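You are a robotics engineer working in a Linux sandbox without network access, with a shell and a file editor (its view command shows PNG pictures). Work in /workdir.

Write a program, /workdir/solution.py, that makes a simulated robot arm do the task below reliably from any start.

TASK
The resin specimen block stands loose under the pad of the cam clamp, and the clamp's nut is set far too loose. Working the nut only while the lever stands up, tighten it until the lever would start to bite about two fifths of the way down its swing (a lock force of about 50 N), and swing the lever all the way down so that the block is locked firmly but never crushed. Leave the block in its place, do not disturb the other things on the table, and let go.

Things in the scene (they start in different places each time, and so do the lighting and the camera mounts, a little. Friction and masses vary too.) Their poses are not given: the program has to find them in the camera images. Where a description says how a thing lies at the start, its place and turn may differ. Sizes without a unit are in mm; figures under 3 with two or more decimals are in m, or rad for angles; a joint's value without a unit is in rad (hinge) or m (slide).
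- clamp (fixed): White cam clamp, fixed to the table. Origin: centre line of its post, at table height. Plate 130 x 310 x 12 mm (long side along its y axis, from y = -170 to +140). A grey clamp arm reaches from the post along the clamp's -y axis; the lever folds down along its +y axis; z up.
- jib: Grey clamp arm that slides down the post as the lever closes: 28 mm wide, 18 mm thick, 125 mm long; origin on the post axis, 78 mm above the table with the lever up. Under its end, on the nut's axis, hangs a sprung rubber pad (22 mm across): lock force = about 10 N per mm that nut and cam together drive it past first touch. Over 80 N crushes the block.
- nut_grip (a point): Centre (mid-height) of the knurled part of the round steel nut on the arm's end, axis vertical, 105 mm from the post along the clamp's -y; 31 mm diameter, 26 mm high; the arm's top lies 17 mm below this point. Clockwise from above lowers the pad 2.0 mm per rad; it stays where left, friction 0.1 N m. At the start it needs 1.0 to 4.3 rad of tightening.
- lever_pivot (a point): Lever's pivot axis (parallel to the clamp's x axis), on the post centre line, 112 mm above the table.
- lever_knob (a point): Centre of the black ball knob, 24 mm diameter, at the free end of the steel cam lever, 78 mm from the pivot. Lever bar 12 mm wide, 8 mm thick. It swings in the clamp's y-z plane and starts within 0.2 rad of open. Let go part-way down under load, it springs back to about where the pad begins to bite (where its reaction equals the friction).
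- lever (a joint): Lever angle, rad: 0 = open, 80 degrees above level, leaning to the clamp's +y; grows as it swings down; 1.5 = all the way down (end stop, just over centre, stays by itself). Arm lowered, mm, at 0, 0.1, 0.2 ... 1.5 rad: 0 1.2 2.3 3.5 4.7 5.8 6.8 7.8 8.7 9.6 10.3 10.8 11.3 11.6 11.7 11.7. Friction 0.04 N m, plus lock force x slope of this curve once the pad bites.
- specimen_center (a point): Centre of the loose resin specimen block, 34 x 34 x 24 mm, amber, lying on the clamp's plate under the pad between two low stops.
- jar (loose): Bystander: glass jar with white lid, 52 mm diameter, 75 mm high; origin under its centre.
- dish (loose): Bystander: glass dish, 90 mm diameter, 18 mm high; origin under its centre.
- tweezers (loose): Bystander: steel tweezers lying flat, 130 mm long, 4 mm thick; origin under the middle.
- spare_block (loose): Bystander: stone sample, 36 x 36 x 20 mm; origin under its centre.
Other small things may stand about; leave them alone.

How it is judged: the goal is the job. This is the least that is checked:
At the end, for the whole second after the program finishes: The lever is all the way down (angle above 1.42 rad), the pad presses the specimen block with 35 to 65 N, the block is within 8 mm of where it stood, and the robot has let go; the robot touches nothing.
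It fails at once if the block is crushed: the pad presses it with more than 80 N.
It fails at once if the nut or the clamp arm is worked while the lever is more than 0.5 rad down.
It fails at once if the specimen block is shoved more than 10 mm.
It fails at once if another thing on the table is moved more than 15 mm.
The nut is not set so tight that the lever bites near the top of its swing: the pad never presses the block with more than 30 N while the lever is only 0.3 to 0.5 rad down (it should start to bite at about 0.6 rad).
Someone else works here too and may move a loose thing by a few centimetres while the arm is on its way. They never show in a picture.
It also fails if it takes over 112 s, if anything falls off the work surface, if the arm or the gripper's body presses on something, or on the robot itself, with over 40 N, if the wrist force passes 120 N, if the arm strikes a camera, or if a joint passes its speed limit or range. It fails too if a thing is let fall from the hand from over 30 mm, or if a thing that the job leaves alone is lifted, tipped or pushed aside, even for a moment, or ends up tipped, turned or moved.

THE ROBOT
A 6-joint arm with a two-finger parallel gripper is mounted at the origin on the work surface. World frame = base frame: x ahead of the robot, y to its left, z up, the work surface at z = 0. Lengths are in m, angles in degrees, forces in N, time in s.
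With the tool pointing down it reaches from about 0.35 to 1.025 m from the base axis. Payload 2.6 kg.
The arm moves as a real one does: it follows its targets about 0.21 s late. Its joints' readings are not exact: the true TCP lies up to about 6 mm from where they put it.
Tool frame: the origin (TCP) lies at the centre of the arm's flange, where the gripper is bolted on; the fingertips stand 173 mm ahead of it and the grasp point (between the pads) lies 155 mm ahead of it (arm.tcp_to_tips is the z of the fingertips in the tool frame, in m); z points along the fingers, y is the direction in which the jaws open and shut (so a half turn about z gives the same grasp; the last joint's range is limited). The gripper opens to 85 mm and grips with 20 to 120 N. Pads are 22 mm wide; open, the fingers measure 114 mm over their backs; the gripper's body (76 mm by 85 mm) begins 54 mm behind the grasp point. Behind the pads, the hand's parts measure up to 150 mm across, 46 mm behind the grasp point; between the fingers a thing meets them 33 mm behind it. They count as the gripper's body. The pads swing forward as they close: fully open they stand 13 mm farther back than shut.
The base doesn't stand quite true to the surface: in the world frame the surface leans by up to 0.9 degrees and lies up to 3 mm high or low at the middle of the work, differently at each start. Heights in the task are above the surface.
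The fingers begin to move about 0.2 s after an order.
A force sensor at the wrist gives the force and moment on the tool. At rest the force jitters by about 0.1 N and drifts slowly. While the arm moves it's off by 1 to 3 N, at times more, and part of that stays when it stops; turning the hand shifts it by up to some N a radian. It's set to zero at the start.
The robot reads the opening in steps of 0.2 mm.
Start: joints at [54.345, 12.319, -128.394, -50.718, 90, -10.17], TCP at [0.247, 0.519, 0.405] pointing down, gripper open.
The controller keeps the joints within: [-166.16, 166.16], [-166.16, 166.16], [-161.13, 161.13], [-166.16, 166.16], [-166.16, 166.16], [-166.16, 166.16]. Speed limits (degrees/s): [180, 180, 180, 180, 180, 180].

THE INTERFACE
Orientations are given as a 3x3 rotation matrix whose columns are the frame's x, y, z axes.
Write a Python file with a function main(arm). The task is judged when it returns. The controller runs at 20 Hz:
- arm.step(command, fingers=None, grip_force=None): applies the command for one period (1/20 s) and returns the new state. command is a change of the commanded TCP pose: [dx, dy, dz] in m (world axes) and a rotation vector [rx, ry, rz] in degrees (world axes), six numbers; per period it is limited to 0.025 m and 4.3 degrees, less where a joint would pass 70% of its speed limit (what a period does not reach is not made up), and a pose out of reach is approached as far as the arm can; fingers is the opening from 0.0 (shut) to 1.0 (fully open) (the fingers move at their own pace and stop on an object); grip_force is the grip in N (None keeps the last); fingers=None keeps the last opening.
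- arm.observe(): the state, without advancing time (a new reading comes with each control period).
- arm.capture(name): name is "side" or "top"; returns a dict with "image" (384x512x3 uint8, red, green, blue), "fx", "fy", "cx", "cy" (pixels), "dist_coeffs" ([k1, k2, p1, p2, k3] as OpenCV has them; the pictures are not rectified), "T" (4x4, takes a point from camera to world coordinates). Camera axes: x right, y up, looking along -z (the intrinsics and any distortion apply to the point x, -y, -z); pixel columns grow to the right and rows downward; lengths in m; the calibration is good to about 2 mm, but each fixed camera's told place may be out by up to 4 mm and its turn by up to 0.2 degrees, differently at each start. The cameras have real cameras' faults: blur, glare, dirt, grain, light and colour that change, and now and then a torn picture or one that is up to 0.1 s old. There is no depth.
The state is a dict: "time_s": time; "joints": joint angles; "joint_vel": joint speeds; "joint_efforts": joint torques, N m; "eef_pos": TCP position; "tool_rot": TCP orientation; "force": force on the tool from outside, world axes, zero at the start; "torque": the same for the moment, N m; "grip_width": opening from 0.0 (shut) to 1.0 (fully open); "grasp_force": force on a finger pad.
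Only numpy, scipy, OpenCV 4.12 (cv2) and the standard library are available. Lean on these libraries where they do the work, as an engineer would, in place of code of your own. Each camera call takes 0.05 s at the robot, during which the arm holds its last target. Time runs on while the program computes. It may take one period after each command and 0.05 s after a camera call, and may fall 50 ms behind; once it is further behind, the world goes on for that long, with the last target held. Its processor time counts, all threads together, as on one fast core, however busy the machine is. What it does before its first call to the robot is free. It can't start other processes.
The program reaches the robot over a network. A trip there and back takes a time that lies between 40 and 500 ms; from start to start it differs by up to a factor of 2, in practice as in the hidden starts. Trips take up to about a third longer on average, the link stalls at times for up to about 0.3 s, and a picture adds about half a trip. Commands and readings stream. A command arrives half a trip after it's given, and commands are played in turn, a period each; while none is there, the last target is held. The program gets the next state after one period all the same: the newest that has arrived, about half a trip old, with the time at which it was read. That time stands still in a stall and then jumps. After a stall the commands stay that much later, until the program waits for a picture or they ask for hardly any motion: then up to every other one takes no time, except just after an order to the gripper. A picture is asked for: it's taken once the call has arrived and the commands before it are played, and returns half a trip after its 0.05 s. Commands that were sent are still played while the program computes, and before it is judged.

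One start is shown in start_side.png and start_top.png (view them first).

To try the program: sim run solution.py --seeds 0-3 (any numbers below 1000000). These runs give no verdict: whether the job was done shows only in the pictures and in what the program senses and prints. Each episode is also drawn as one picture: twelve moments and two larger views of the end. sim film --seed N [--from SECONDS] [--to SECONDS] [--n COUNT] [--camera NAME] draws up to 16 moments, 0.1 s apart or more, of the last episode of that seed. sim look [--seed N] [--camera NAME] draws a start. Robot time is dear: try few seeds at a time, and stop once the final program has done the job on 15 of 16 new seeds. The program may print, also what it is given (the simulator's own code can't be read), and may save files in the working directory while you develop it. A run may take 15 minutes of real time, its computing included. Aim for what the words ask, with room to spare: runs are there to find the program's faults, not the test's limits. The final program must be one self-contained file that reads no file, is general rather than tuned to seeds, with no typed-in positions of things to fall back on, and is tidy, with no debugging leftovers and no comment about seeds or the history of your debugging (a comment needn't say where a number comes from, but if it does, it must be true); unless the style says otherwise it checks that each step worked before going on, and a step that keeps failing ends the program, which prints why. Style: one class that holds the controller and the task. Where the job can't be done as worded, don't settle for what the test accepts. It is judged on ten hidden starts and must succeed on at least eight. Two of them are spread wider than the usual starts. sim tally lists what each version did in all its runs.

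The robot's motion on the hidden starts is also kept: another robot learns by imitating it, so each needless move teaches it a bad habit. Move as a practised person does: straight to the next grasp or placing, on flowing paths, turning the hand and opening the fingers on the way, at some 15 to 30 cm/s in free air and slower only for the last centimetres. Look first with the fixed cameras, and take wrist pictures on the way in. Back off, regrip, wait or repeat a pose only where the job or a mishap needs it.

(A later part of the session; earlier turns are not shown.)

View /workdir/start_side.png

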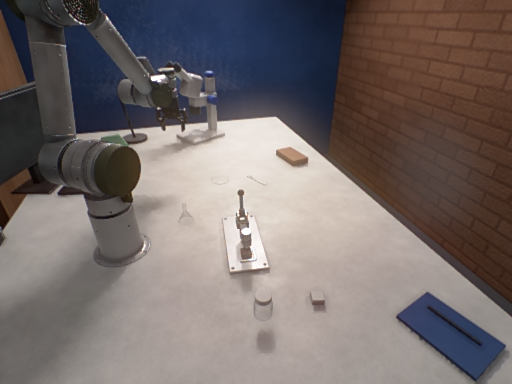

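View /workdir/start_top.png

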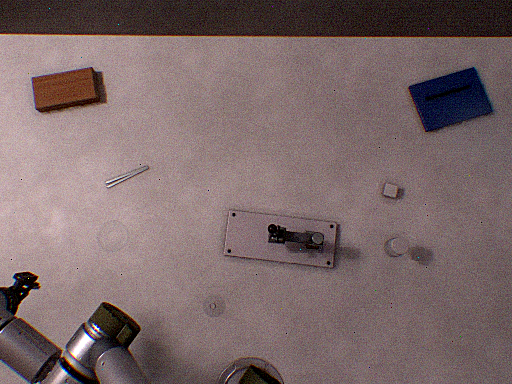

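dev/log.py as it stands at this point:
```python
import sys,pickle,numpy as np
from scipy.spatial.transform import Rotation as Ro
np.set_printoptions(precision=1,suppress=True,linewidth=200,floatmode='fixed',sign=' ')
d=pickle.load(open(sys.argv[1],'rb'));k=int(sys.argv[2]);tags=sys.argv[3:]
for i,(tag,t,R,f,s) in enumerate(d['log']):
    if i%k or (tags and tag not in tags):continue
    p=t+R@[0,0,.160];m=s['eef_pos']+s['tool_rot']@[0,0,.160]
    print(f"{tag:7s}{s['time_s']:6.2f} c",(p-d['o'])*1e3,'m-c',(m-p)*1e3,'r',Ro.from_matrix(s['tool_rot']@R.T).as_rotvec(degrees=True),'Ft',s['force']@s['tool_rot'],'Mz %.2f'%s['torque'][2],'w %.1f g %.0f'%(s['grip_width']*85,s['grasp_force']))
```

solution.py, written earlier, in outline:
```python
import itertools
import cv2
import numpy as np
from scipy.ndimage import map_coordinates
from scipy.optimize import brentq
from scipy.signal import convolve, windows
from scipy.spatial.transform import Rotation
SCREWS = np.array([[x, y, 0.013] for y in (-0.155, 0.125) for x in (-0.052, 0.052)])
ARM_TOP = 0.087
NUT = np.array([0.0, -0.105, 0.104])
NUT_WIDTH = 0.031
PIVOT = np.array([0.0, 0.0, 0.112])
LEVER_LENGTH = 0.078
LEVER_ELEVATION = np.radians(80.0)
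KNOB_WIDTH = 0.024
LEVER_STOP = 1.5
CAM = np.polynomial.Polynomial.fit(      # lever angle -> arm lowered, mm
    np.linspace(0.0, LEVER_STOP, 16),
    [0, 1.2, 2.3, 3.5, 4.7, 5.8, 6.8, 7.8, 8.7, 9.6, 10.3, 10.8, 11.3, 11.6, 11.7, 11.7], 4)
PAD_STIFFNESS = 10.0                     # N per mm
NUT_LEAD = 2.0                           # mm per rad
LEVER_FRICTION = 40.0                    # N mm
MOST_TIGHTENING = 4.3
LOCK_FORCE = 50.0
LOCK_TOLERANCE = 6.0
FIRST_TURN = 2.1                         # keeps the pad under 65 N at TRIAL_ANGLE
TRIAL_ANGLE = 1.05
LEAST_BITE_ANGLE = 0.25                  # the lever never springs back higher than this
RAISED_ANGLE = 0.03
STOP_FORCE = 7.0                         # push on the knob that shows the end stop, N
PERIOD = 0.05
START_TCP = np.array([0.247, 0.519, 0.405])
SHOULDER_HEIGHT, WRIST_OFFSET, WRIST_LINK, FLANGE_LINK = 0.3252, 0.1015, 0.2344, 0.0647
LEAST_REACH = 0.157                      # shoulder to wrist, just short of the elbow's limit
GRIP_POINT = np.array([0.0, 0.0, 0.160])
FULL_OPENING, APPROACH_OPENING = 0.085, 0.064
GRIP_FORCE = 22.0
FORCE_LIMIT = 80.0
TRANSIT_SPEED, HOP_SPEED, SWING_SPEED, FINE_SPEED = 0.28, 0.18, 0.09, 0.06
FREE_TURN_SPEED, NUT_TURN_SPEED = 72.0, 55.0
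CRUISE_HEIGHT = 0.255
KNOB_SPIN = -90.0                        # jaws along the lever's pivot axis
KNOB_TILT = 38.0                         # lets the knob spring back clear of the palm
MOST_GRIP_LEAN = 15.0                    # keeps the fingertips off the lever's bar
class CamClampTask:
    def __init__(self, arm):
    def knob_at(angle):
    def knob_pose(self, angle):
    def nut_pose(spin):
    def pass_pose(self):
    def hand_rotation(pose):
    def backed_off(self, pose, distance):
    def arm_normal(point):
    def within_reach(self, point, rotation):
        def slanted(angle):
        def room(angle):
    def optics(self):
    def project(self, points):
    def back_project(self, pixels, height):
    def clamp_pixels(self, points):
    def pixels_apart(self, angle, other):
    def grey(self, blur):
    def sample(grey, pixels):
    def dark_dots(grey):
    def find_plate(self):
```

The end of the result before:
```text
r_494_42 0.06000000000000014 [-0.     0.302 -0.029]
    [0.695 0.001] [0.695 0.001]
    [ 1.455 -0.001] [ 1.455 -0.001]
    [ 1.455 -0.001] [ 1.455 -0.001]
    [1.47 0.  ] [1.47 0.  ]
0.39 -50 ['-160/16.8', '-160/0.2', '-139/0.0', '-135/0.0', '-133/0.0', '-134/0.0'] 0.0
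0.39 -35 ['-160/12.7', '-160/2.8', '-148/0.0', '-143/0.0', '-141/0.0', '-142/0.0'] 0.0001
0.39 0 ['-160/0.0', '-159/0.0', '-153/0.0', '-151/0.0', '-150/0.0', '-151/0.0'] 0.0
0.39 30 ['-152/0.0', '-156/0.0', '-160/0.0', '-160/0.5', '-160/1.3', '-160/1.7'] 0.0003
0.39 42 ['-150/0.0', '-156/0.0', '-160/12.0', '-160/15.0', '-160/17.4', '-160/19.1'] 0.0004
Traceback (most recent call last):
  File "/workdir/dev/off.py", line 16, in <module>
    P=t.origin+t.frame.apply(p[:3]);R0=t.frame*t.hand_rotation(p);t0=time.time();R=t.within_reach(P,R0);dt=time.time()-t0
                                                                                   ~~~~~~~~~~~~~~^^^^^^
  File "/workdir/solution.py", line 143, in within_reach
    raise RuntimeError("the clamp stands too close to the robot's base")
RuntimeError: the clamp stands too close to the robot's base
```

```bash
cd /workdir; cat > dev/off2.py <<'E'
exec(open('dev/off.py').read().split("for f in(")[0])
import solution
t=CamClampTask(A([]))
for al in(38,28,20):
  solution.KNOB_TILT=al;print('tilt',al)
  for r in(.39,.41,.43,.45):
    out=[]
    for rel in(-50,-40,-25,30,36,42,48,54):
        t.origin=np.array([r,0,0]);t.frame=Rotation.from_euler('z',rel,degrees=True);t.grip_lean=np.clip(-.6*(rel+5),-15,15);m=[]
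        for p in ([t.nut_pose(0)] if rel<0 else [t.knob_pose(a) for a in(0,.6,1.05,1.55)]):
            P=t.origin+t.frame.apply(p[:3]);R0=t.frame*t.hand_rotation(p)
            try: R=t.within_reach(P,R0);m.append((np.degrees((R*R0.inv()).magnitude()),np.degrees(np.arccos(abs((t.frame.inv()*R).apply([0,1,0])[0])))))
            except RuntimeError: m.append((99,99))
        out.append('%d:%2.0f/%2.0f'%(rel,*max(m)))
    print(r,out)
E
python3 dev/off2.py
```

```text
tilt 38
0.39 ['-50:17/89', '-40:14/90', '-25:10/90', '30: 2/16', '36:11/22', '42:19/26', '48:27/29', '54:99/99']
0.41 ['-50:13/89', '-40:11/90', '-25: 6/90', '30: 0/15', '36: 5/18', '42:14/23', '48:22/26', '54:99/99']
0.43 ['-50:10/90', '-40: 7/90', '-25: 2/90', '30: 0/15', '36: 0/15', '42: 7/19', '48:16/23', '54:24/25']
0.45 ['-50: 6/90', '-40: 3/90', '-25: 0/90', '30: 0/15', '36: 0/15', '42: 0/15', '48: 9/19', '54:17/22']
tilt 28
0.39 ['-50:17/89', '-40:14/90', '-25:10/90', '30: 2/16', '36: 8/21', '42:14/24', '48:21/26', '54:26/26']
0.41 ['-50:13/89', '-40:11/90', '-25: 6/90', '30: 0/15', '36: 3/17', '42:10/21', '48:16/23', '54:22/24']
0.43 ['-50:10/90', '-40: 7/90', '-25: 2/90', '30: 0/15', '36: 0/15', '42: 3/17', '48:10/20', '54:17/22']
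0.45 ['-50: 6/90', '-40: 3/90', '-25: 0/90', '30: 0/15', '36: 0/15', '42: 0/15', '48: 4/17', '54:10/19']
tilt 20
0.39 ['-50:17/89', '-40:14/90', '-25:10/90', '30: 1/16', '36: 6/19', '42:11/22', '48:16/23', '54:20/24']
0.41 ['-50:13/89', '-40:11/90', '-25: 6/90', '30: 0/15', '36: 1/16', '42: 6/19', '48:11/21', '54:16/22']
0.43 ['-50:10/90', '-40: 7/90', '-25: 2/90', '30: 0/15', '36: 0/15', '42: 1/15', '48: 6/18', '54:11/20']
0.45 ['-50: 6/90', '-40: 3/90', '-25: 0/90', '30: 0/15', '36: 0/15', '42: 0/15', '48: 0/15', '54: 5/17']
```

```bash
cd /workdir; cat solution.py dev/harness.py dev/job_run.py > dev/run.py; sim run dev/run.py --seeds 100,168,152,11 2>&1 | tail -80
```

```text
seed 100: ran (21.04 s)
  peaks (forces smoothed over 0.04 s; joint_speed as a share of its limit): {'wrist_N': 29.54, 'joint_speed': 0.33}
  printed:
      locate_clamp         0.0-  0.0 lever 0.060 off [0. 0.] F 0 
      turn_nut             4.4-  8.4 lever 0.000 off [1.4 4. ] F 27 
      let_go_of_knob      12.2- 12.7 lever 1.053 off [1.4 4. ] F 13 
      try_lever           10.1- 13.3 lever 0.663 off [1.4 4. ] F 15 (np.float64(46.333303560239735), np.True_)
    Nut at 2.10 rad: lever rests at 0.66 rad, lock force about 46 N.
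      let_go_of_knob      17.5- 18.0 lever 1.515 off [1.4 4. ] F 24 
      close_lever         13.3- 18.8 lever 1.515 off [1.4 4. ] F 24 
    Lever locked; lock force about 46 N.
    r_494_42 lean 22 slope [-0.41  0.3  -0.03] J -155.0 144.0 pics 8
seed 168: ran (39.59 s)
  peaks (forces smoothed over 0.04 s; joint_speed as a share of its limit): {'wrist_N': 87.93, 'joint_speed': 0.61}
  printed:
      locate_clamp         0.0-  0.0 lever 0.075 off [0. 0.] F 0 
      turn_nut             5.3-  9.2 lever 0.000 off [-1.4 -4.5] F 39 
      let_go_of_knob      13.9- 14.5 lever 1.049 off [-1.4 -4.5] F 13 
      try_lever           11.8- 15.2 lever 0.985 off [-1.4 -4.5] F 21 (np.float64(21.274413142282892), np.False_)
    Nut at 2.10 rad: lever rests at 0.99 rad, lock force about 21 N.
      let_go_of_knob      18.6- 19.2 lever 0.047 off [-1.4 -4.5] F 27 
      raise_lever         15.2- 19.2 lever 0.047 off [-1.4 -4.5] F 41 
      turn_nut            21.6- 24.8 lever 0.000 off [-1.1 -5.2] F 15 
    Stopped: the hand ran into something.
    r_423_-109 lean -29 slope [ 0.   -0.6   0.06] J -161.0 120.0 pics 9
seed 152: ran (35.68 s)
  peaks (forces smoothed over 0.04 s; joint_speed as a share of its limit): {'wrist_N': 68.2, 'joint_speed': 0.43}
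  printed:
      locate_clamp         0.0-  0.0 lever 0.120 off [0. 0.] F 0 
      turn_nut             5.3-  9.1 lever 0.000 off [ 8.2 -4.3] F 63 
      let_go_of_knob      13.3- 13.8 lever 1.049 off [ 8.2 -4.3] F 13 
      try_lever           11.3- 13.8 lever 1.049 off [ 8.2 -4.3] F 21 (np.float64(14.048402815475999), False)
    Nut at 2.10 rad: lever rests at 1.05 rad, lock force about 14 N.
      let_go_of_knob      16.4- 16.9 lever 0.038 off [ 8.2 -4.3] F 11 
      raise_lever         13.8- 16.9 lever 0.038 off [ 8.2 -4.3] F 19 
      turn_nut            19.7- 23.1 lever 0.000 off [ 8.5 -5. ] F 21 
      let_go_of_knob      26.8- 27.3 lever 1.046 off [ 8.5 -5. ] F 13 
      try_lever           24.8- 27.3 lever 0.590 off [ 8.5 -5. ] F 21 (np.float64(53.46202832013194), np.True_)
    Nut at 3.89 rad: lever rests at 0.59 rad, lock force about 53 N.
      let_go_of_knob      32.3- 32.8 lever 1.527 off [ 8.5 -5. ] F 26 
      close_lever         27.3- 33.6 lever 1.527 off [ 8.5 -5. ] F 26 
    Lever locked; lock force about 53 N.
    r_472_-154 lean -9 slope [ 0.29  0.45 -0.06] J -141.0 122.0 pics 10
seed 11: ran (32.02 s)
  peaks (forces smoothed over 0.04 s; joint_speed as a share of its limit): {'wrist_N': 59.8, 'joint_speed': 0.44}
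  printed:
      locate_clamp         0.0-  0.0 lever 0.120 off [0. 0.] F 0 
      turn_nut             5.1-  9.2 lever 0.000 off [6.2 1.8] F 60 
      let_go_of_knob      13.0- 13.6 lever 1.044 off [6.2 1.8] F 13 
      try_lever           10.9- 14.2 lever 0.493 off [6.2 1.8] F 13 (np.float64(63.64994517225135), np.True_)
    Nut at 2.10 rad: lever rests at 0.49 rad, lock force about 64 N.
      let_go_of_knob      17.5- 18.1 lever 0.049 off [6.2 1.8] F 9 
      raise_lever         14.2- 18.1 lever 0.049 off [6.2 1.8] F 10 
      turn_nut            19.8- 22.3 lever 0.000 off [6.9 1.8] F 21 
      let_go_of_knob      28.1- 28.7 lever 1.522 off [6.9 1.8] F 17 
      close_lever         24.2- 29.5 lever 1.522 off [6.9 1.8] F 17 
    Lever locked; lock force about 50 N.
    r_592_-71 lean 22 slope [ 0.   -0.45  0.06] J -140.0 142.0 pics 8
seed 11 drawn, picture: /workdir/pics/film_26_11.png
seed 100 drawn, picture: /workdir/pics/film_26_100.png
seed 152 drawn, picture: /workdir/pics/film_26_152.png
seed 168 drawn, picture: /workdir/pics/film_26_168.png
4 run
```

```bash
cd /workdir; python3 dev/log.py data/r_472_-154.pkl 2 turn_nu | awk '$2>5.7 && $2<9.2'; echo; python3 dev/log.py data/r_423_-109.pkl 2 | awk '$2>25.5 || $2>14.9 && $2<17'; python3 - <<'E'
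import pickle,numpy as np
np.set_printoptions(precision=1,suppress=True,linewidth=200)
d=pickle.load(open('data/r_423_-109.pkl','rb'))
for l in d['log'][-24::2]: print(l[4]['joints'],l[4]['joint_efforts'])
E
```

```text
turn_nu  5.74 c [ -15.2 -103.9  117.4] m-c [ 0.3 -0.8 -4.7] r [-0.0 -0.0 -0.1] Ft [-3.6  6.1  1.2] Mz 0.20 w 47.3 g 0
turn_nu  5.84 c [ -15.2 -103.9  117.4] m-c [ 0.1 -0.7 -4.4] r [-0.0  0.0 -0.1] Ft [-3.8  6.3  0.9] Mz 0.18 w 32.2 g 0
turn_nu  5.94 c [ -15.0 -103.9  115.8] m-c [ 0.1 -0.1 -1.6] r [ 0.2 -0.0 -0.1] Ft [ 3.5  1.9  9.9] Mz 0.20 w 29.8 g 26
turn_nu  6.04 c [ -14.9 -104.0  115.5] m-c [-0.0 -0.0 -0.3] r [ 0.1 -0.0  0.2] Ft [  4.9   2.6  12.4] Mz 0.20 w 29.8 g 26
turn_nu  6.14 c [ -15.0 -104.0  115.8] m-c [-0.0  0.0 -0.5] r [ 0.1  0.0  1.9] Ft [  6.4   3.1  13.5] Mz 0.17 w 29.8 g 26
turn_nu  6.24 c [ -15.0 -104.0  115.8] m-c [ 0.0  0.0 -0.6] r [ 0.1  0.0  5.6] Ft [  6.6   2.9  13.7] Mz 0.23 w 29.8 g 26
turn_nu  6.33 c [ -15.0 -104.0  115.8] m-c [ 0.0  0.1 -0.6] r [ 0.1 -0.0 10.4] Ft [  6.8   2.4  14.4] Mz 0.31 w 29.8 g 26
turn_nu  6.44 c [ -14.9 -103.9  115.9] m-c [ 0.1  0.2 -0.6] r [ 0.2 -0.0 14.0] Ft [  6.6   0.9  13.9] Mz 0.33 w 29.8 g 26
turn_nu  6.54 c [ -14.6 -103.6  115.9] m-c [ 0.1  0.2 -0.6] r [ 0.2 -0.1 16.2] Ft [ 6.6 -2.2 14.4] Mz 0.36 w 29.8 g 26
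turn_nu  6.64 c [ -13.8 -102.9  115.9] m-c [-0.2  0.0 -0.6] r [ 0.3 -0.2 17.2] Ft [ 7.2 -4.7 15.9] Mz 0.37 w 29.8 g 26
turn_nu  6.74 c [ -12.6 -102.2  115.9] m-c [-0.8 -0.2 -0.5] r [ 0.4 -0.3 17.7] Ft [ 8.4 -7.8 17.4] Mz 0.37 w 29.8 g 25
turn_nu  6.84 c [ -11.5 -101.6  116.0] m-c [-1.3 -0.3 -0.5] r [ 0.4 -0.4 17.9] Ft [ 10.8 -10.8  20.6] Mz 0.39 w 29.8 g 25
turn_nu  6.94 c [ -10.4 -101.1  116.1] m-c [-1.8 -0.2 -0.5] r [ 0.3 -0.4 17.9] Ft [ 11.0 -12.4  21.8] Mz 0.41 w 29.8 g 25
turn_nu  7.04 c [  -9.5 -100.7  116.2] m-c [-2.0  0.1 -0.5] r [ 0.3 -0.4 18.0] Ft [ 11.8 -14.4  21.8] Mz 0.41 w 29.8 g 24
turn_nu  7.14 c [  -8.7 -100.3  116.4] m-c [-2.0  0.1 -0.5] r [ 0.3 -0.4 18.0] Ft [  9.7 -14.3  24.6] Mz 0.44 w 29.8 g 24
turn_nu  7.24 c [  -7.7 -100.1  116.5] m-c [-2.1  0.3 -0.5] r [ 0.3 -0.4 18.0] Ft [  8.5 -15.0  24.4] Mz 0.44 w 29.6 g 24
turn_nu  7.34 c [  -6.7 -100.0  116.6] m-c [-2.1  0.6 -0.5] r [ 0.3 -0.4 18.0] Ft [  7.5 -16.6  26.1] Mz 0.45 w 29.6 g 24
turn_nu  7.44 c [ -5.7 -99.9 116.7] m-c [-2.1  0.8 -0.5] r [ 0.3 -0.4 18.0] Ft [  6.4 -17.8  26.8] Mz 0.44 w 29.6 g 24
turn_nu  7.54 c [ -4.7 -99.9 116.8] m-c [-2.1  1.0 -0.5] r [ 0.3 -0.4 18.0] Ft [  4.4 -20.0  27.9] Mz 0.46 w 29.5 g 24
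turn_nu  7.64 c [  -3.7 -100.0  116.9] m-c [-2.0  1.3 -0.5] r [ 0.3 -0.4 18.0] Ft [  2.2 -21.8  29.0] Mz 0.46 w 29.5 g 24
turn_nu  7.73 c [  -2.8 -100.2  117.0] m-c [-2.0  1.5 -0.5] r [ 0.3 -0.4 18.4] Ft [  0.3 -22.5  30.6] Mz 0.48 w 29.3 g 24
turn_nu  7.84 c [  -1.8 -100.5  117.2] m-c [-1.8  1.7 -0.4] r [ 0.3 -0.4 18.0] Ft [ -1.3 -25.0  33.5] Mz 0.50 w 29.3 g 24
turn_nu  7.94 c [  -0.8 -100.8  117.3] m-c [-1.7  1.8 -0.4] r [ 0.3 -0.4 18.0] Ft [ -4.4 -27.4  36.3] Mz 0.52 w 29.2 g 24
turn_nu  8.04 c [   0.1 -101.4  117.5] m-c [-1.6  1.9 -0.4] r [ 0.3 -0.4 18.0] Ft [ -6.1 -29.4  39.5] Mz 0.51 w 29.2 g 25
turn_nu  8.14 c [   0.9 -102.1  117.7] m-c [-1.4  2.0 -0.4] r [ 0.2 -0.4 18.0] Ft [ -8.6 -31.2  42.3] Mz 0.52 w 29.2 g 25
turn_nu  8.24 c [   1.5 -102.9  117.8] m-c [-1.2  2.1 -0.4] r [ 0.2 -0.4 17.5] Ft [-11.4 -32.5  46.1] Mz 0.55 w 29.0 g 25
turn_nu  8.34 c [   2.1 -103.6  118.0] m-c [-1.0  2.0 -0.5] r [ 0.2 -0.4 15.5] Ft [-14.4 -33.5  48.6] Mz 0.53 w 29.0 g 26
turn_nu  8.44 c [   2.4 -104.1  118.1] m-c [-0.6  1.6 -0.5] r [ 0.2 -0.3 11.6] Ft [-16.5 -33.9  50.6] Mz 0.52 w 29.0 g 26
turn_nu  8.54 c [   2.6 -104.4  118.3] m-c [-0.3  0.9 -0.4] r [ 0.2 -0.3  7.0] Ft [-17.8 -32.8  50.6] Mz 0.50 w 29.0 g 26
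turn_nu  9.09 c [   2.6 -104.4  118.3] m-c [ 0.5  0.5  0.8] r [-0.0 -0.2  0.0] Ft [ 1.6  7.1 -0.5] Mz -0.06 w 60.6 g 0

let_go_ 14.95 c [-33.6  60.1 138.5] m-c [ 0.1  0.4 -0.5] r [ 6.9 -2.6  6.6] Ft [ 3.4  2.1  2.1] Mz -0.11 w 84.9 g 0
let_go_ 15.06 c [-33.6  60.1 138.5] m-c [ 0.3  0.2  0.0] r [ 6.8 -4.7  7.3] Ft [ 4.5  1.7  1.2] Mz -0.09 w 84.9 g 0
let_go_ 15.15 c [-33.6  60.1 138.5] m-c [-1.1  0.1 -1.9] r [ 5.3 -5.2  6.4] Ft [ 4.4  2.2  1.5] Mz -0.10 w 84.9 g 0
raise_l 15.99 c [-33.6  60.1 138.5] m-c [ 0.2 -0.2 -1.8] r [ 0.8 -1.3  1.1] Ft [ 3.4  1.6  2.5] Mz -0.11 w 84.9 g 0
raise_l 16.09 c [-33.6  59.9 138.9] m-c [ 0.4 -0.0 -1.9] r [ 0.3 -0.5  0.4] Ft [ 3.6  1.8  2.3] Mz -0.10 w 84.9 g 0
raise_l 16.19 c [-33.5  59.4 140.1] m-c [ 0.4  0.4 -3.0] r [-1.0  1.9 -1.7] Ft [ 3.4  1.7  2.3] Mz -0.11 w 84.9 g 0
raise_l 16.29 c [-33.3  58.8 141.7] m-c [ 0.2  1.1 -4.6] r [-2.8  5.2 -4.6] Ft [ 3.4  1.6  2.3] Mz -0.12 w 84.9 g 0
raise_l 16.38 c [-33.2  58.3 142.8] m-c [ 2.0  1.7 -3.9] r [-5.9  2.9 -6.4] Ft [ 2.4  2.0  3.1] Mz -0.16 w 74.0 g 0
raise_l 16.49 c [-33.2  58.2 143.2] m-c [ 6.6  2.0  0.3] r [-6.6  0.4 -5.8] Ft [ 3.6  1.5  2.2] Mz -0.08 w 64.1 g 0
raise_l 16.59 c [-33.2  58.2 143.2] m-c [ 6.7  2.5 -0.5] r [-5.6 -1.2 -4.4] Ft [ 3.3  1.4  1.2] Mz -0.08 w 63.9 g 0
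raise_l 16.69 c [-33.2  58.2 143.2] m-c [ 3.7  2.2 -4.0] r [-3.8 -1.1 -2.7] Ft [ 2.7  1.8  2.7] Mz -0.14 w 63.9 g 0
raise_l 16.79 c [-33.2  58.2 143.2] m-c [ 3.9  1.6 -2.3] r [-2.1 -0.9 -1.3] Ft [ 3.6  2.1  2.1] Mz -0.11 w 63.9 g 0
raise_l 16.89 c [-33.2  58.2 143.2] m-c [ 4.3  1.4 -1.2] r [-1.0 -0.6 -0.5] Ft [ 3.4  1.5  2.0] Mz -0.10 w 63.9 g 0
raise_l 16.99 c [-33.2  58.2 143.2] m-c [ 3.4  1.3 -1.1] r [-0.5 -0.4 -0.2] Ft [ 3.4  1.6  1.9] Mz -0.10 w 60.6 g 0
go_to_r 25.59 c [ 36.6 -69.7 189.8] m-c [ 16.4 -28.4 -62.1] r [ 13.8   1.5   0.4] Ft [ 2.6  1.5  1.1] Mz -0.07 w 63.9 g 0
go_to_r 25.69 c [ 30.1 -57.8 196.8] m-c [ 19.5 -35.4 -56.0] r [ 16.8   2.2   0.9] Ft [ 2.8  2.0  1.2] Mz -0.06 w 63.9 g 0
go_to_r 25.79 c [ 22.1 -43.1 198.7] m-c [ 24.8 -44.5 -42.2] r [ 19.3   2.6   1.6] Ft [ 3.6  1.4  0.8] Mz -0.07 w 63.9 g 0
go_to_r 25.89 c [ 13.8 -27.6 198.7] m-c [ 29.9 -53.1 -26.9] r [ 21.4   3.0   2.5] Ft [ 3.2  1.1  1.0] Mz -0.07 w 63.9 g 0
go_to_r 25.99 c [  6.5 -14.1 198.0] m-c [ 33.1 -57.8 -13.4] r [ 21.7   3.2   3.1] Ft [ 3.1  0.7  1.7] Mz -0.08 w 63.9 g 0
go_to_r 26.08 c [  1.4  -4.8 196.1] m-c [ 34.0 -56.9  -1.2] r [ 19.5   2.7   3.2] Ft [ 3.3  1.4 -0.5] Mz -0.06 w 63.9 g 0
go_to_r 26.18 c [ -1.7   0.8 193.3] m-c [ 29.8 -48.7   4.4] r [ 14.8   2.1   2.6] Ft [ 3.0  1.6  0.6] Mz -0.08 w 63.9 g 0
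go_to_r 26.28 c [ -3.6   4.4 190.7] m-c [ 23.7 -37.4   6.5] r [ 9.7  1.5  1.6] Ft [ 2.6  1.4  1.0] Mz -0.12 w 63.9 g 0
go_to_r 26.39 c [ -4.6   6.3 189.2] m-c [ 17.1 -24.8   6.5] r [ 5.1  0.8  0.8] Ft [ 2.3  1.7  1.6] Mz -0.13 w 63.9 g 0
go_to_r 26.49 c [ -4.9   6.8 188.8] m-c [ 12.2 -15.4   5.5] r [ 2.5  0.3  0.3] Ft [ 2.4  1.3  1.3] Mz -0.12 w 63.9 g 0
try_lev 26.59 c [ -4.9   6.8 188.8] m-c [ 8.6 -8.9  3.9] r [ 1.1 -0.1  0.0] Ft [ 2.8  0.9  1.8] Mz -0.10 w 63.9 g 0
try_lev 26.69 c [ -4.9   6.8 188.8] m-c [ 5.4 -4.6  1.8] r [ 0.5 -0.2 -0.1] Ft [ 2.6  1.4  1.6] Mz -0.12 w 63.9 g 0
try_lev 26.79 c [ -4.9   6.8 188.8] m-c [ 3.3 -2.1 -0.1] r [ 0.2 -0.1 -0.1] Ft [ 3.2  1.2  1.9] Mz -0.14 w 63.9 g 0
try_lev 26.89 c [ -4.9   6.8 188.8] m-c [ 2.2 -0.9 -1.0] r [ 0.1 -0.1 -0.1] Ft [ 3.2  1.1  2.0] Mz -0.11 w 63.9 g 0
try_lev 26.99 c [ -4.9   6.8 188.8] m-c [ 1.6 -0.3 -1.5] r [ 0.1 -0.1 -0.1] Ft [ 3.4  1.5  2.3] Mz -0.12 w 60.6 g 0
try_lev 27.09 c [ -4.9   6.8 188.8] m-c [ 1.3  0.0 -1.8] r [ 0.1 -0.0 -0.1] Ft [ 3.4  1.5  2.0] Mz -0.10 w 46.0 g 0
try_lev 27.18 c [ -4.9   6.8 188.8] m-c [ 1.2  0.2 -1.9] r [ 0.1 -0.0 -0.1] Ft [ 3.6  1.5  2.0] Mz -0.11 w 32.2 g 0
try_lev 27.29 c [ -4.9   6.8 188.8] m-c [ 1.1  0.3 -2.0] r [ 0.1  0.0 -0.1] Ft [ 3.4  1.6  2.1] Mz -0.11 w 15.9 g 0
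try_lev 27.39 c [ -4.9   6.8 188.8] m-c [ 1.0  0.4 -2.1] r [ 0.1  0.0 -0.1] Ft [ 3.4  1.5  2.0] Mz -0.12 w 1.3 g 0
try_lev 27.48 c [ -4.9   6.8 188.8] m-c [ 1.0  0.4 -2.1] r [ 0.1  0.0 -0.1] Ft [ 3.2  1.5  2.2] Mz -0.13 w 0.0 g 0
try_lev 27.59 c [ -4.9   6.8 188.8] m-c [ 1.0  0.4 -2.2] r [ 0.1  0.0 -0.1] Ft [ 3.6  1.3  2.0] Mz -0.12 w 0.0 g 0
try_lev 27.68 c [ -4.9   6.8 188.8] m-c [ 1.0  0.4 -2.2] r [ 0.1  0.0 -0.1] Ft [ 3.4  1.3  2.0] Mz -0.09 w 0.0 g 0
try_lev 27.78 c [ -4.9   6.8 188.8] m-c [ 1.0  0.4 -2.2] r [ 0.1  0.0 -0.1] Ft [ 3.6  1.3  2.0] Mz -0.10 w 2.4 g 0
try_lev 27.89 c [ -4.9   6.8 188.8] m-c [ 0.9  0.4 -2.2] r [ 0.1  0.0 -0.1] Ft [ 3.7  1.5  1.9] Mz -0.11 w 18.3 g 0
try_lev 27.99 c [ -4.9   6.8 188.8] m-c [ 0.9  0.4 -2.2] r [ 0.1  0.0 -0.1] Ft [ 3.7  1.4  1.8] Mz -0.11 w 33.2 g 0
try_lev 28.09 c [ -4.9   6.8 188.8] m-c [ 0.9  0.4 -2.2] r [ 0.1  0.0 -0.1] Ft [ 3.5  1.6  1.9] Mz -0.12 w 47.9 g 0
try_lev 28.19 c [ -4.9   6.8 188.8] m-c [ 0.9  0.4 -2.2] r [ 0.1 -0.0 -0.0] Ft [ 3.5  1.5  2.0] Mz -0.11 w 62.5 g 0
try_lev 28.29 c [ -4.9   6.8 188.8] m-c [ 0.9  0.4 -2.2] r [ 0.5 -0.8  0.7] Ft [ 3.6  1.5  2.1] Mz -0.11 w 63.9 g 0
try_lev 28.39 c [ -4.9   6.8 188.8] m-c [ 0.9  0.4 -2.2] r [ 1.8 -3.2  2.8] Ft [ 3.8  1.5  2.0] Mz -0.12 w 63.9 g 0
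try_lev 28.49 c [ -4.9   6.8 188.8] m-c [ 0.9  0.4 -2.2] r [ 3.6 -6.5  5.7] Ft [ 3.5  1.5  2.1] Mz -0.11 w 63.9 g 0
try_lev 28.58 c [ -4.9   6.8 188.8] m-c [-0.3  0.3 -3.8] r [ 4.7 -8.4  7.5] Ft [ 4.0  1.4  2.2] Mz -0.09 w 63.9 g 0
try_lev 28.69 c [ -4.9   6.8 188.8] m-c [-3.6  0.6 -7.8] r [ 4.7 -7.4  7.1] Ft [ 3.4  1.9  2.1] Mz -0.13 w 63.9 g 0
try_lev 29.88 c [ -4.9   6.8 188.8] m-c [ 1.0  0.1 -2.9] r [ 0.6 -0.9  0.8] Ft [ 3.2  1.8  2.2] Mz -0.11 w 63.9 g 0
try_lev 29.98 c [ -5.1   7.2 188.6] m-c [ 1.2 -0.2 -2.7] r [ 0.6 -0.9  0.7] Ft [ 3.4  1.9  2.2] Mz -0.11 w 63.9 g 0
try_lev 30.07 c [ -6.3   9.3 187.2] m-c [ 2.4 -2.3 -1.2] r [ 0.3 -0.4  0.3] Ft [ 3.4  1.7  2.2] Mz -0.10 w 63.9 g 0
try_lev 30.18 c [ -8.8  14.0 184.0] m-c [ 5.0 -7.1  1.9] r [-0.3  0.7 -0.7] Ft [ 3.3  1.9  2.1] Mz -0.10 w 63.9 g 0
try_lev 30.27 c [-12.3  20.5 179.7] m-c [  8.5 -13.5   6.2] r [-1.1  2.2 -2.0] Ft [ 3.3  2.0  2.2] Mz -0.09 w 63.9 g 0
try_lev 30.38 c [-16.0  27.3 175.2] m-c [ 14.1 -20.0  13.0] r [-2.0  3.2 -3.4] Ft [ 3.6  1.3  1.8] Mz -0.09 w 63.9 g 0
try_lev 30.48 c [-19.7  34.2 170.7] m-c [ 18.2 -25.0  18.2] r [-2.8  3.8 -4.3] Ft [ 3.5  0.7  2.7] Mz -0.10 w 63.9 g 0
try_lev 30.57 c [-23.2  40.6 166.4] m-c [ 19.5 -26.8  19.4] r [-3.0  4.2 -4.8] Ft [ 4.0  1.6  2.4] Mz -0.11 w 63.9 g 0
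try_lev 30.68 c [-25.8  45.3 163.2] m-c [ 19.1 -25.7  18.0] r [-4.2  1.3 -4.5] Ft [ 3.8  1.6  2.4] Mz -0.11 w 63.9 g 0
try_lev 30.77 c [-27.0  47.5 161.8] m-c [ 17.3 -21.9  15.0] r [-4.3 -0.8 -3.7] Ft [ 4.0  1.3  2.8] Mz -0.10 w 63.9 g 0
try_lev 30.88 c [-27.2  47.8 161.6] m-c [ 13.4 -15.1   9.4] r [-3.4 -2.4 -2.4] Ft [ 4.2  1.4  0.9] Mz -0.09 w 63.9 g 0
try_lev 30.97 c [-27.2  47.8 161.6] m-c [ 8.6 -9.4  2.9] r [-2.3 -2.3 -1.3] Ft [ 2.6  1.8  2.3] Mz -0.15 w 63.9 g 0
try_lev 31.07 c [-27.2  47.8 161.6] m-c [ 6.4 -4.7  1.1] r [-1.0 -2.0 -0.3] Ft [ 3.0  1.6  1.2] Mz -0.10 w 63.9 g 0
try_lev 31.18 c [-27.2  47.8 161.6] m-c [ 3.5 -1.6 -1.8] r [-0.1 -1.4  0.2] Ft [ 3.5  1.8  2.4] Mz -0.13 w 63.9 g 0
try_lev 31.27 c [-27.2  47.8 161.6] m-c [ 2.6 -0.3 -2.0] r [ 0.3 -1.2  0.5] Ft [ 3.2  1.9  1.8] Mz -0.10 w 63.9 g 0
try_lev 31.38 c [-27.2  47.8 161.6] m-c [ 2.2  0.4 -1.9] r [ 0.5 -1.1  0.6] Ft [ 3.0  1.7  1.9] Mz -0.10 w 59.3 g 0
try_lev 31.48 c [-27.2  47.8 161.6] m-c [ 1.9  0.6 -1.9] r [ 0.6 -1.1  0.7] Ft [ 3.3  1.7  1.8] Mz -0.12 w 44.7 g 0
try_lev 31.57 c [-27.2  47.8 161.6] m-c [ 1.7  0.7 -1.9] r [ 0.6 -1.1  0.7] Ft [ 3.5  1.9  2.1] Mz -0.11 w 29.6 g 0
try_lev 31.68 c [-27.2  47.8 161.6] m-c [ 1.6  0.8 -1.9] r [ 0.6 -1.1  0.7] Ft [ 3.5  1.8  1.7] Mz -0.11 w 14.7 g 0
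try_lev 31.77 c [-27.2  47.8 161.6] m-c [ 1.5  0.8 -1.8] r [ 0.6 -1.1  0.7] Ft [ 3.4  1.6  2.2] Mz -0.10 w 1.3 g 0
try_lev 31.88 c [-27.2  47.8 161.6] m-c [ 1.5  0.8 -1.9] r [ 0.6 -1.1  0.7] Ft [ 3.3  1.7  2.0] Mz -0.11 w 0.0 g 0
try_lev 31.98 c [-27.2  47.8 161.6] m-c [ 1.3  0.8 -2.2] r [ 0.6 -1.0  0.7] Ft [ 3.3  1.6  2.1] Mz -0.12 w 0.0 g 0
try_lev 32.08 c [-27.2  47.8 161.6] m-c [ 1.2  0.8 -2.2] r [ 0.7 -1.0  0.7] Ft [ 3.3  1.8  2.1] Mz -0.09 w 0.0 g 0
try_lev 32.17 c [-27.2  47.8 161.6] m-c [ 1.2  0.8 -2.3] r [ 0.7 -1.0  0.7] Ft [ 3.2  1.8  2.2] Mz -0.11 w 3.5 g 0
try_lev 32.26 c [-27.2  47.8 161.6] m-c [ 1.1  0.8 -2.3] r [ 0.7 -1.0  0.7] Ft [ 3.5  1.8  2.0] Mz -0.11 w 15.7 g 0
try_lev 32.38 c [-27.2  47.8 161.6] m-c [ 1.1  0.8 -2.3] r [ 0.7 -1.0  0.7] Ft [ 3.3  1.7  1.9] Mz -0.11 w 33.2 g 0
try_lev 32.48 c [-27.2  47.8 161.6] m-c [ 1.1  0.8 -2.3] r [ 0.7 -1.0  0.7] Ft [ 3.2  1.7  1.8] Mz -0.11 w 47.9 g 0
try_lev 32.58 c [-27.2  47.8 161.6] m-c [ 1.1  0.8 -2.4] r [ 0.7 -0.9  0.8] Ft [ 3.3  1.5  1.9] Mz -0.11 w 62.5 g 0
try_lev 32.67 c [-27.2  47.8 161.6] m-c [ 1.1  0.8 -2.4] r [ 1.8 -0.2  1.4] Ft [ 3.4  1.7  2.0] Mz -0.11 w 63.9 g 0
try_lev 32.77 c [-27.2  47.8 161.6] m-c [ 1.1  0.8 -2.4] r [ 4.3  0.0  3.5] Ft [ 3.4  1.7  2.0] Mz -0.12 w 63.9 g 0
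try_lev 32.88 c [-27.2  47.8 161.6] m-c [ 1.1  0.9 -2.4] r [ 6.2 -3.4  6.3] Ft [ 3.5  1.8  2.0] Mz -0.11 w 63.9 g 0
try_lev 32.98 c [-27.2  47.8 161.6] m-c [ 1.2  1.2 -2.3] r [ 7.4 -5.8  8.2] Ft [ 3.5  1.5  2.0] Mz -0.10 w 63.9 g 0
try_lev 33.08 c [-27.2  47.8 161.6] m-c [-0.5  0.4 -2.6] r [ 6.3 -6.9  7.8] Ft [ 5.1  2.9  0.7] Mz -0.12 w 63.9 g 0
try_lev 33.92 c [-27.2  47.8 161.6] m-c [ 0.3 -0.0 -4.4] r [ 1.4 -2.1  1.9] Ft [ 3.3  1.7  2.2] Mz -0.10 w 63.9 g 0
try_lev 34.02 c [-27.0  47.5 161.9] m-c [ 0.6  0.3 -4.4] r [ 1.3 -1.9  1.7] Ft [ 3.5  1.7  2.2] Mz -0.11 w 63.9 g 0
try_lev 34.12 c [-26.0  45.6 163.7] m-c [-0.2  2.2 -6.0] r [ 0.7 -1.1  0.9] Ft [ 3.3  1.5  2.2] Mz -0.10 w 63.9 g 0
try_lev 34.22 c [-23.7  41.5 167.7] m-c [-2.3  6.4 -9.9] r [-0.4  1.0 -0.9] Ft [ 3.6  1.8  2.1] Mz -0.12 w 63.9 g 0
try_lev 34.32 c [-20.7  35.9 172.9] m-c [ -5.3  11.9 -15.2] r [-1.8  3.7 -3.3] Ft [ 3.3  1.9  2.8] Mz -0.11 w 63.9 g 0
try_lev 34.42 c [-18.2  31.3 177.3] m-c [ -2.9  16.4 -14.5] r [-3.0  4.7 -4.9] Ft [ 4.6  1.1  1.5] Mz -0.05 w 63.9 g 0
try_lev 34.52 c [-16.9  29.0 179.5] m-c [ -1.5  17.2 -13.2] r [-3.4  4.1 -4.8] Ft [ 3.5  1.4  1.7] Mz -0.09 w 63.9 g 0
try_lev 34.61 c [-16.6  28.4 180.1] m-c [  0.3  14.9 -11.1] r [-2.9  2.3 -3.6] Ft [ 3.7  1.2  2.3] Mz -0.09 w 63.9 g 0
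try_lev 34.72 c [-16.6  28.4 180.1] m-c [ 2.5 10.3 -8.2] r [-1.6  0.2 -1.7] Ft [ 3.6  1.1  1.8] Mz -0.11 w 63.9 g 0
try_lev 34.80 c [-16.6  28.4 180.1] m-c [ 3.0  7.0 -7.1] r [-0.7 -0.9 -0.4] Ft [ 3.4  1.8  1.6] Mz -0.12 w 63.9 g 0
try_lev 34.91 c [-16.6  28.4 180.1] m-c [ 3.6  4.3 -4.9] r [ 0.1 -1.7  0.7] Ft [ 3.5  1.7  2.2] Mz -0.12 w 63.9 g 0
try_lev 35.01 c [-16.6  28.4 180.1] m-c [ 4.4  3.2 -2.5] r [ 0.6 -2.1  1.2] Ft [ 3.4  1.5  2.1] Mz -0.09 w 63.9 g 0
try_lev 35.12 c [-16.6  28.4 180.1] m-c [ 3.8  2.9 -1.6] r [ 0.9 -2.2  1.5] Ft [ 3.3  1.4  2.4] Mz -0.11 w 60.6 g 0
try_lev 35.22 c [-16.6  28.4 180.1] m-c [ 2.9  2.5 -1.8] r [ 1.0 -2.1  1.6] Ft [ 3.2  1.4  1.9] Mz -0.11 w 46.0 g 0
try_lev 35.32 c [-16.6  28.4 180.1] m-c [ 2.2  2.2 -2.2] r [ 1.1 -2.0  1.6] Ft [ 3.6  1.3  1.9] Mz -0.11 w 30.9 g 0
try_lev 35.42 c [-16.1  28.6 180.1] m-c [ 0.5 -1.1 -0.0] r [ 0.5 -1.8  1.4] Ft [  5.9  27.4 -11.9] Mz -3.15 w 22.4 g 24
try_lev 35.52 c [-16.3  29.0 179.8] m-c [ 0.7 -1.5  0.2] r [ 0.5 -1.9  1.3] Ft [  5.6  27.2 -12.3] Mz -3.11 w 22.4 g 24
try_lev 35.62 c [-17.5  31.0 178.3] m-c [ 1.9 -3.5  1.7] r [ 0.3 -2.3  1.3] Ft [  5.5  27.0 -12.3] Mz -3.11 w 22.4 g 24
try_lev 35.72 c [-19.9  35.4 174.7] m-c [ 4.3 -8.0  5.4] r [-0.1 -3.2  1.3] Ft [  5.3  28.0 -11.8] Mz -3.22 w 22.4 g 24
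try_lev 35.81 c [-23.0  41.1 169.3] m-c [  7.5 -13.8  10.9] r [-0.5 -4.1  1.3] Ft [  5.9  29.1 -14.5] Mz -3.36 w 22.4 g 25
try_lev 35.92 c [-25.9  46.6 162.9] m-c [ 10.5 -19.3  17.3] r [-0.8 -5.0  1.3] Ft [  5.9  29.1 -15.3] Mz -3.35 w 22.4 g 25
try_lev 36.01 c [-28.6  51.4 155.8] m-c [ 12.5 -23.1  23.5] r [-1.1 -5.4  1.3] Ft [  9.4  29.8 -28.5] Mz -3.35 w 22.4 g 26
try_lev 36.12 c [-30.7  55.4 148.4] m-c [ 13.1 -23.9  28.5] r [-1.2 -5.3  1.2] Ft [  9.4  38.3 -36.7] Mz -4.48 w 22.4 g 27
try_lev 36.22 c [-32.1  58.2 142.4] m-c [ 12.6 -22.7  31.2] r [-1.2 -4.8  1.2] Ft [  6.9  52.6 -49.1] Mz -6.29 w 22.4 g 30
try_lev 36.32 c [-32.5  59.5 139.3] m-c [ 10.5 -19.4  28.2] r [-1.0 -4.0  1.2] Ft [ -1.7  63.7 -49.8] Mz -7.87 w 22.4 g 34
[  -5.8   43.1 -160.8 -125.    52.2   56. ] [ -8.6 -17.7 -12.  -10.2   0.5  -1. ]
[  -5.9   43.2 -160.9 -125.2   52.3   55.8] [ -8.7 -17.6 -12.2 -10.3   0.5  -1.1]
[  -6.    43.2 -161.1 -125.3   51.8   55.8] [ -7.6 -16.9  -8.2  -9.3   1.1  -1.1]
[  -6.1   43.2 -161.1 -125.4   51.7   55.7] [ -6.8 -13.7 -10.5  -9.1   2.2  -1.1]
[  -6.1   43.2 -161.1 -125.4   51.7   55.7] [ -6.5 -13.7 -10.5  -9.2   2.2  -1.1]
[  -6.1   43.2 -161.1 -125.4   51.7   55.7] [ -5.5  -9.3 -10.3  -9.5   2.1  -1.1]
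[  -6.1   43.4 -161.1 -125.7   51.7   55.7] [ -2.4 -15.6 -10.   -8.8   1.9  -0.8]
[  -6.1   43.4 -161.1 -125.7   51.7   55.7] [  3.6 -27.6 -10.5  -5.4   1.9  -0.2]
[  -6.1   43.4 -161.1 -125.6   51.6   55.7] [ 11.9 -66.2 -11.4   2.4   2.4   1.4]
[  -5.8   42.8 -161.1 -124.2   51.5   56.3] [  9.2 -53.7 -11.6   3.6   3.4   1. ]
[  -5.2   42.1 -161.1 -122.5   51.4   57. ] [  8.  -43.  -12.1   3.4   4.5   0.9]
[  -4.6   41.8 -161.1 -120.9   51.2   57.8] [  6.5 -36.2 -11.8   3.    5.7   0.9]
```

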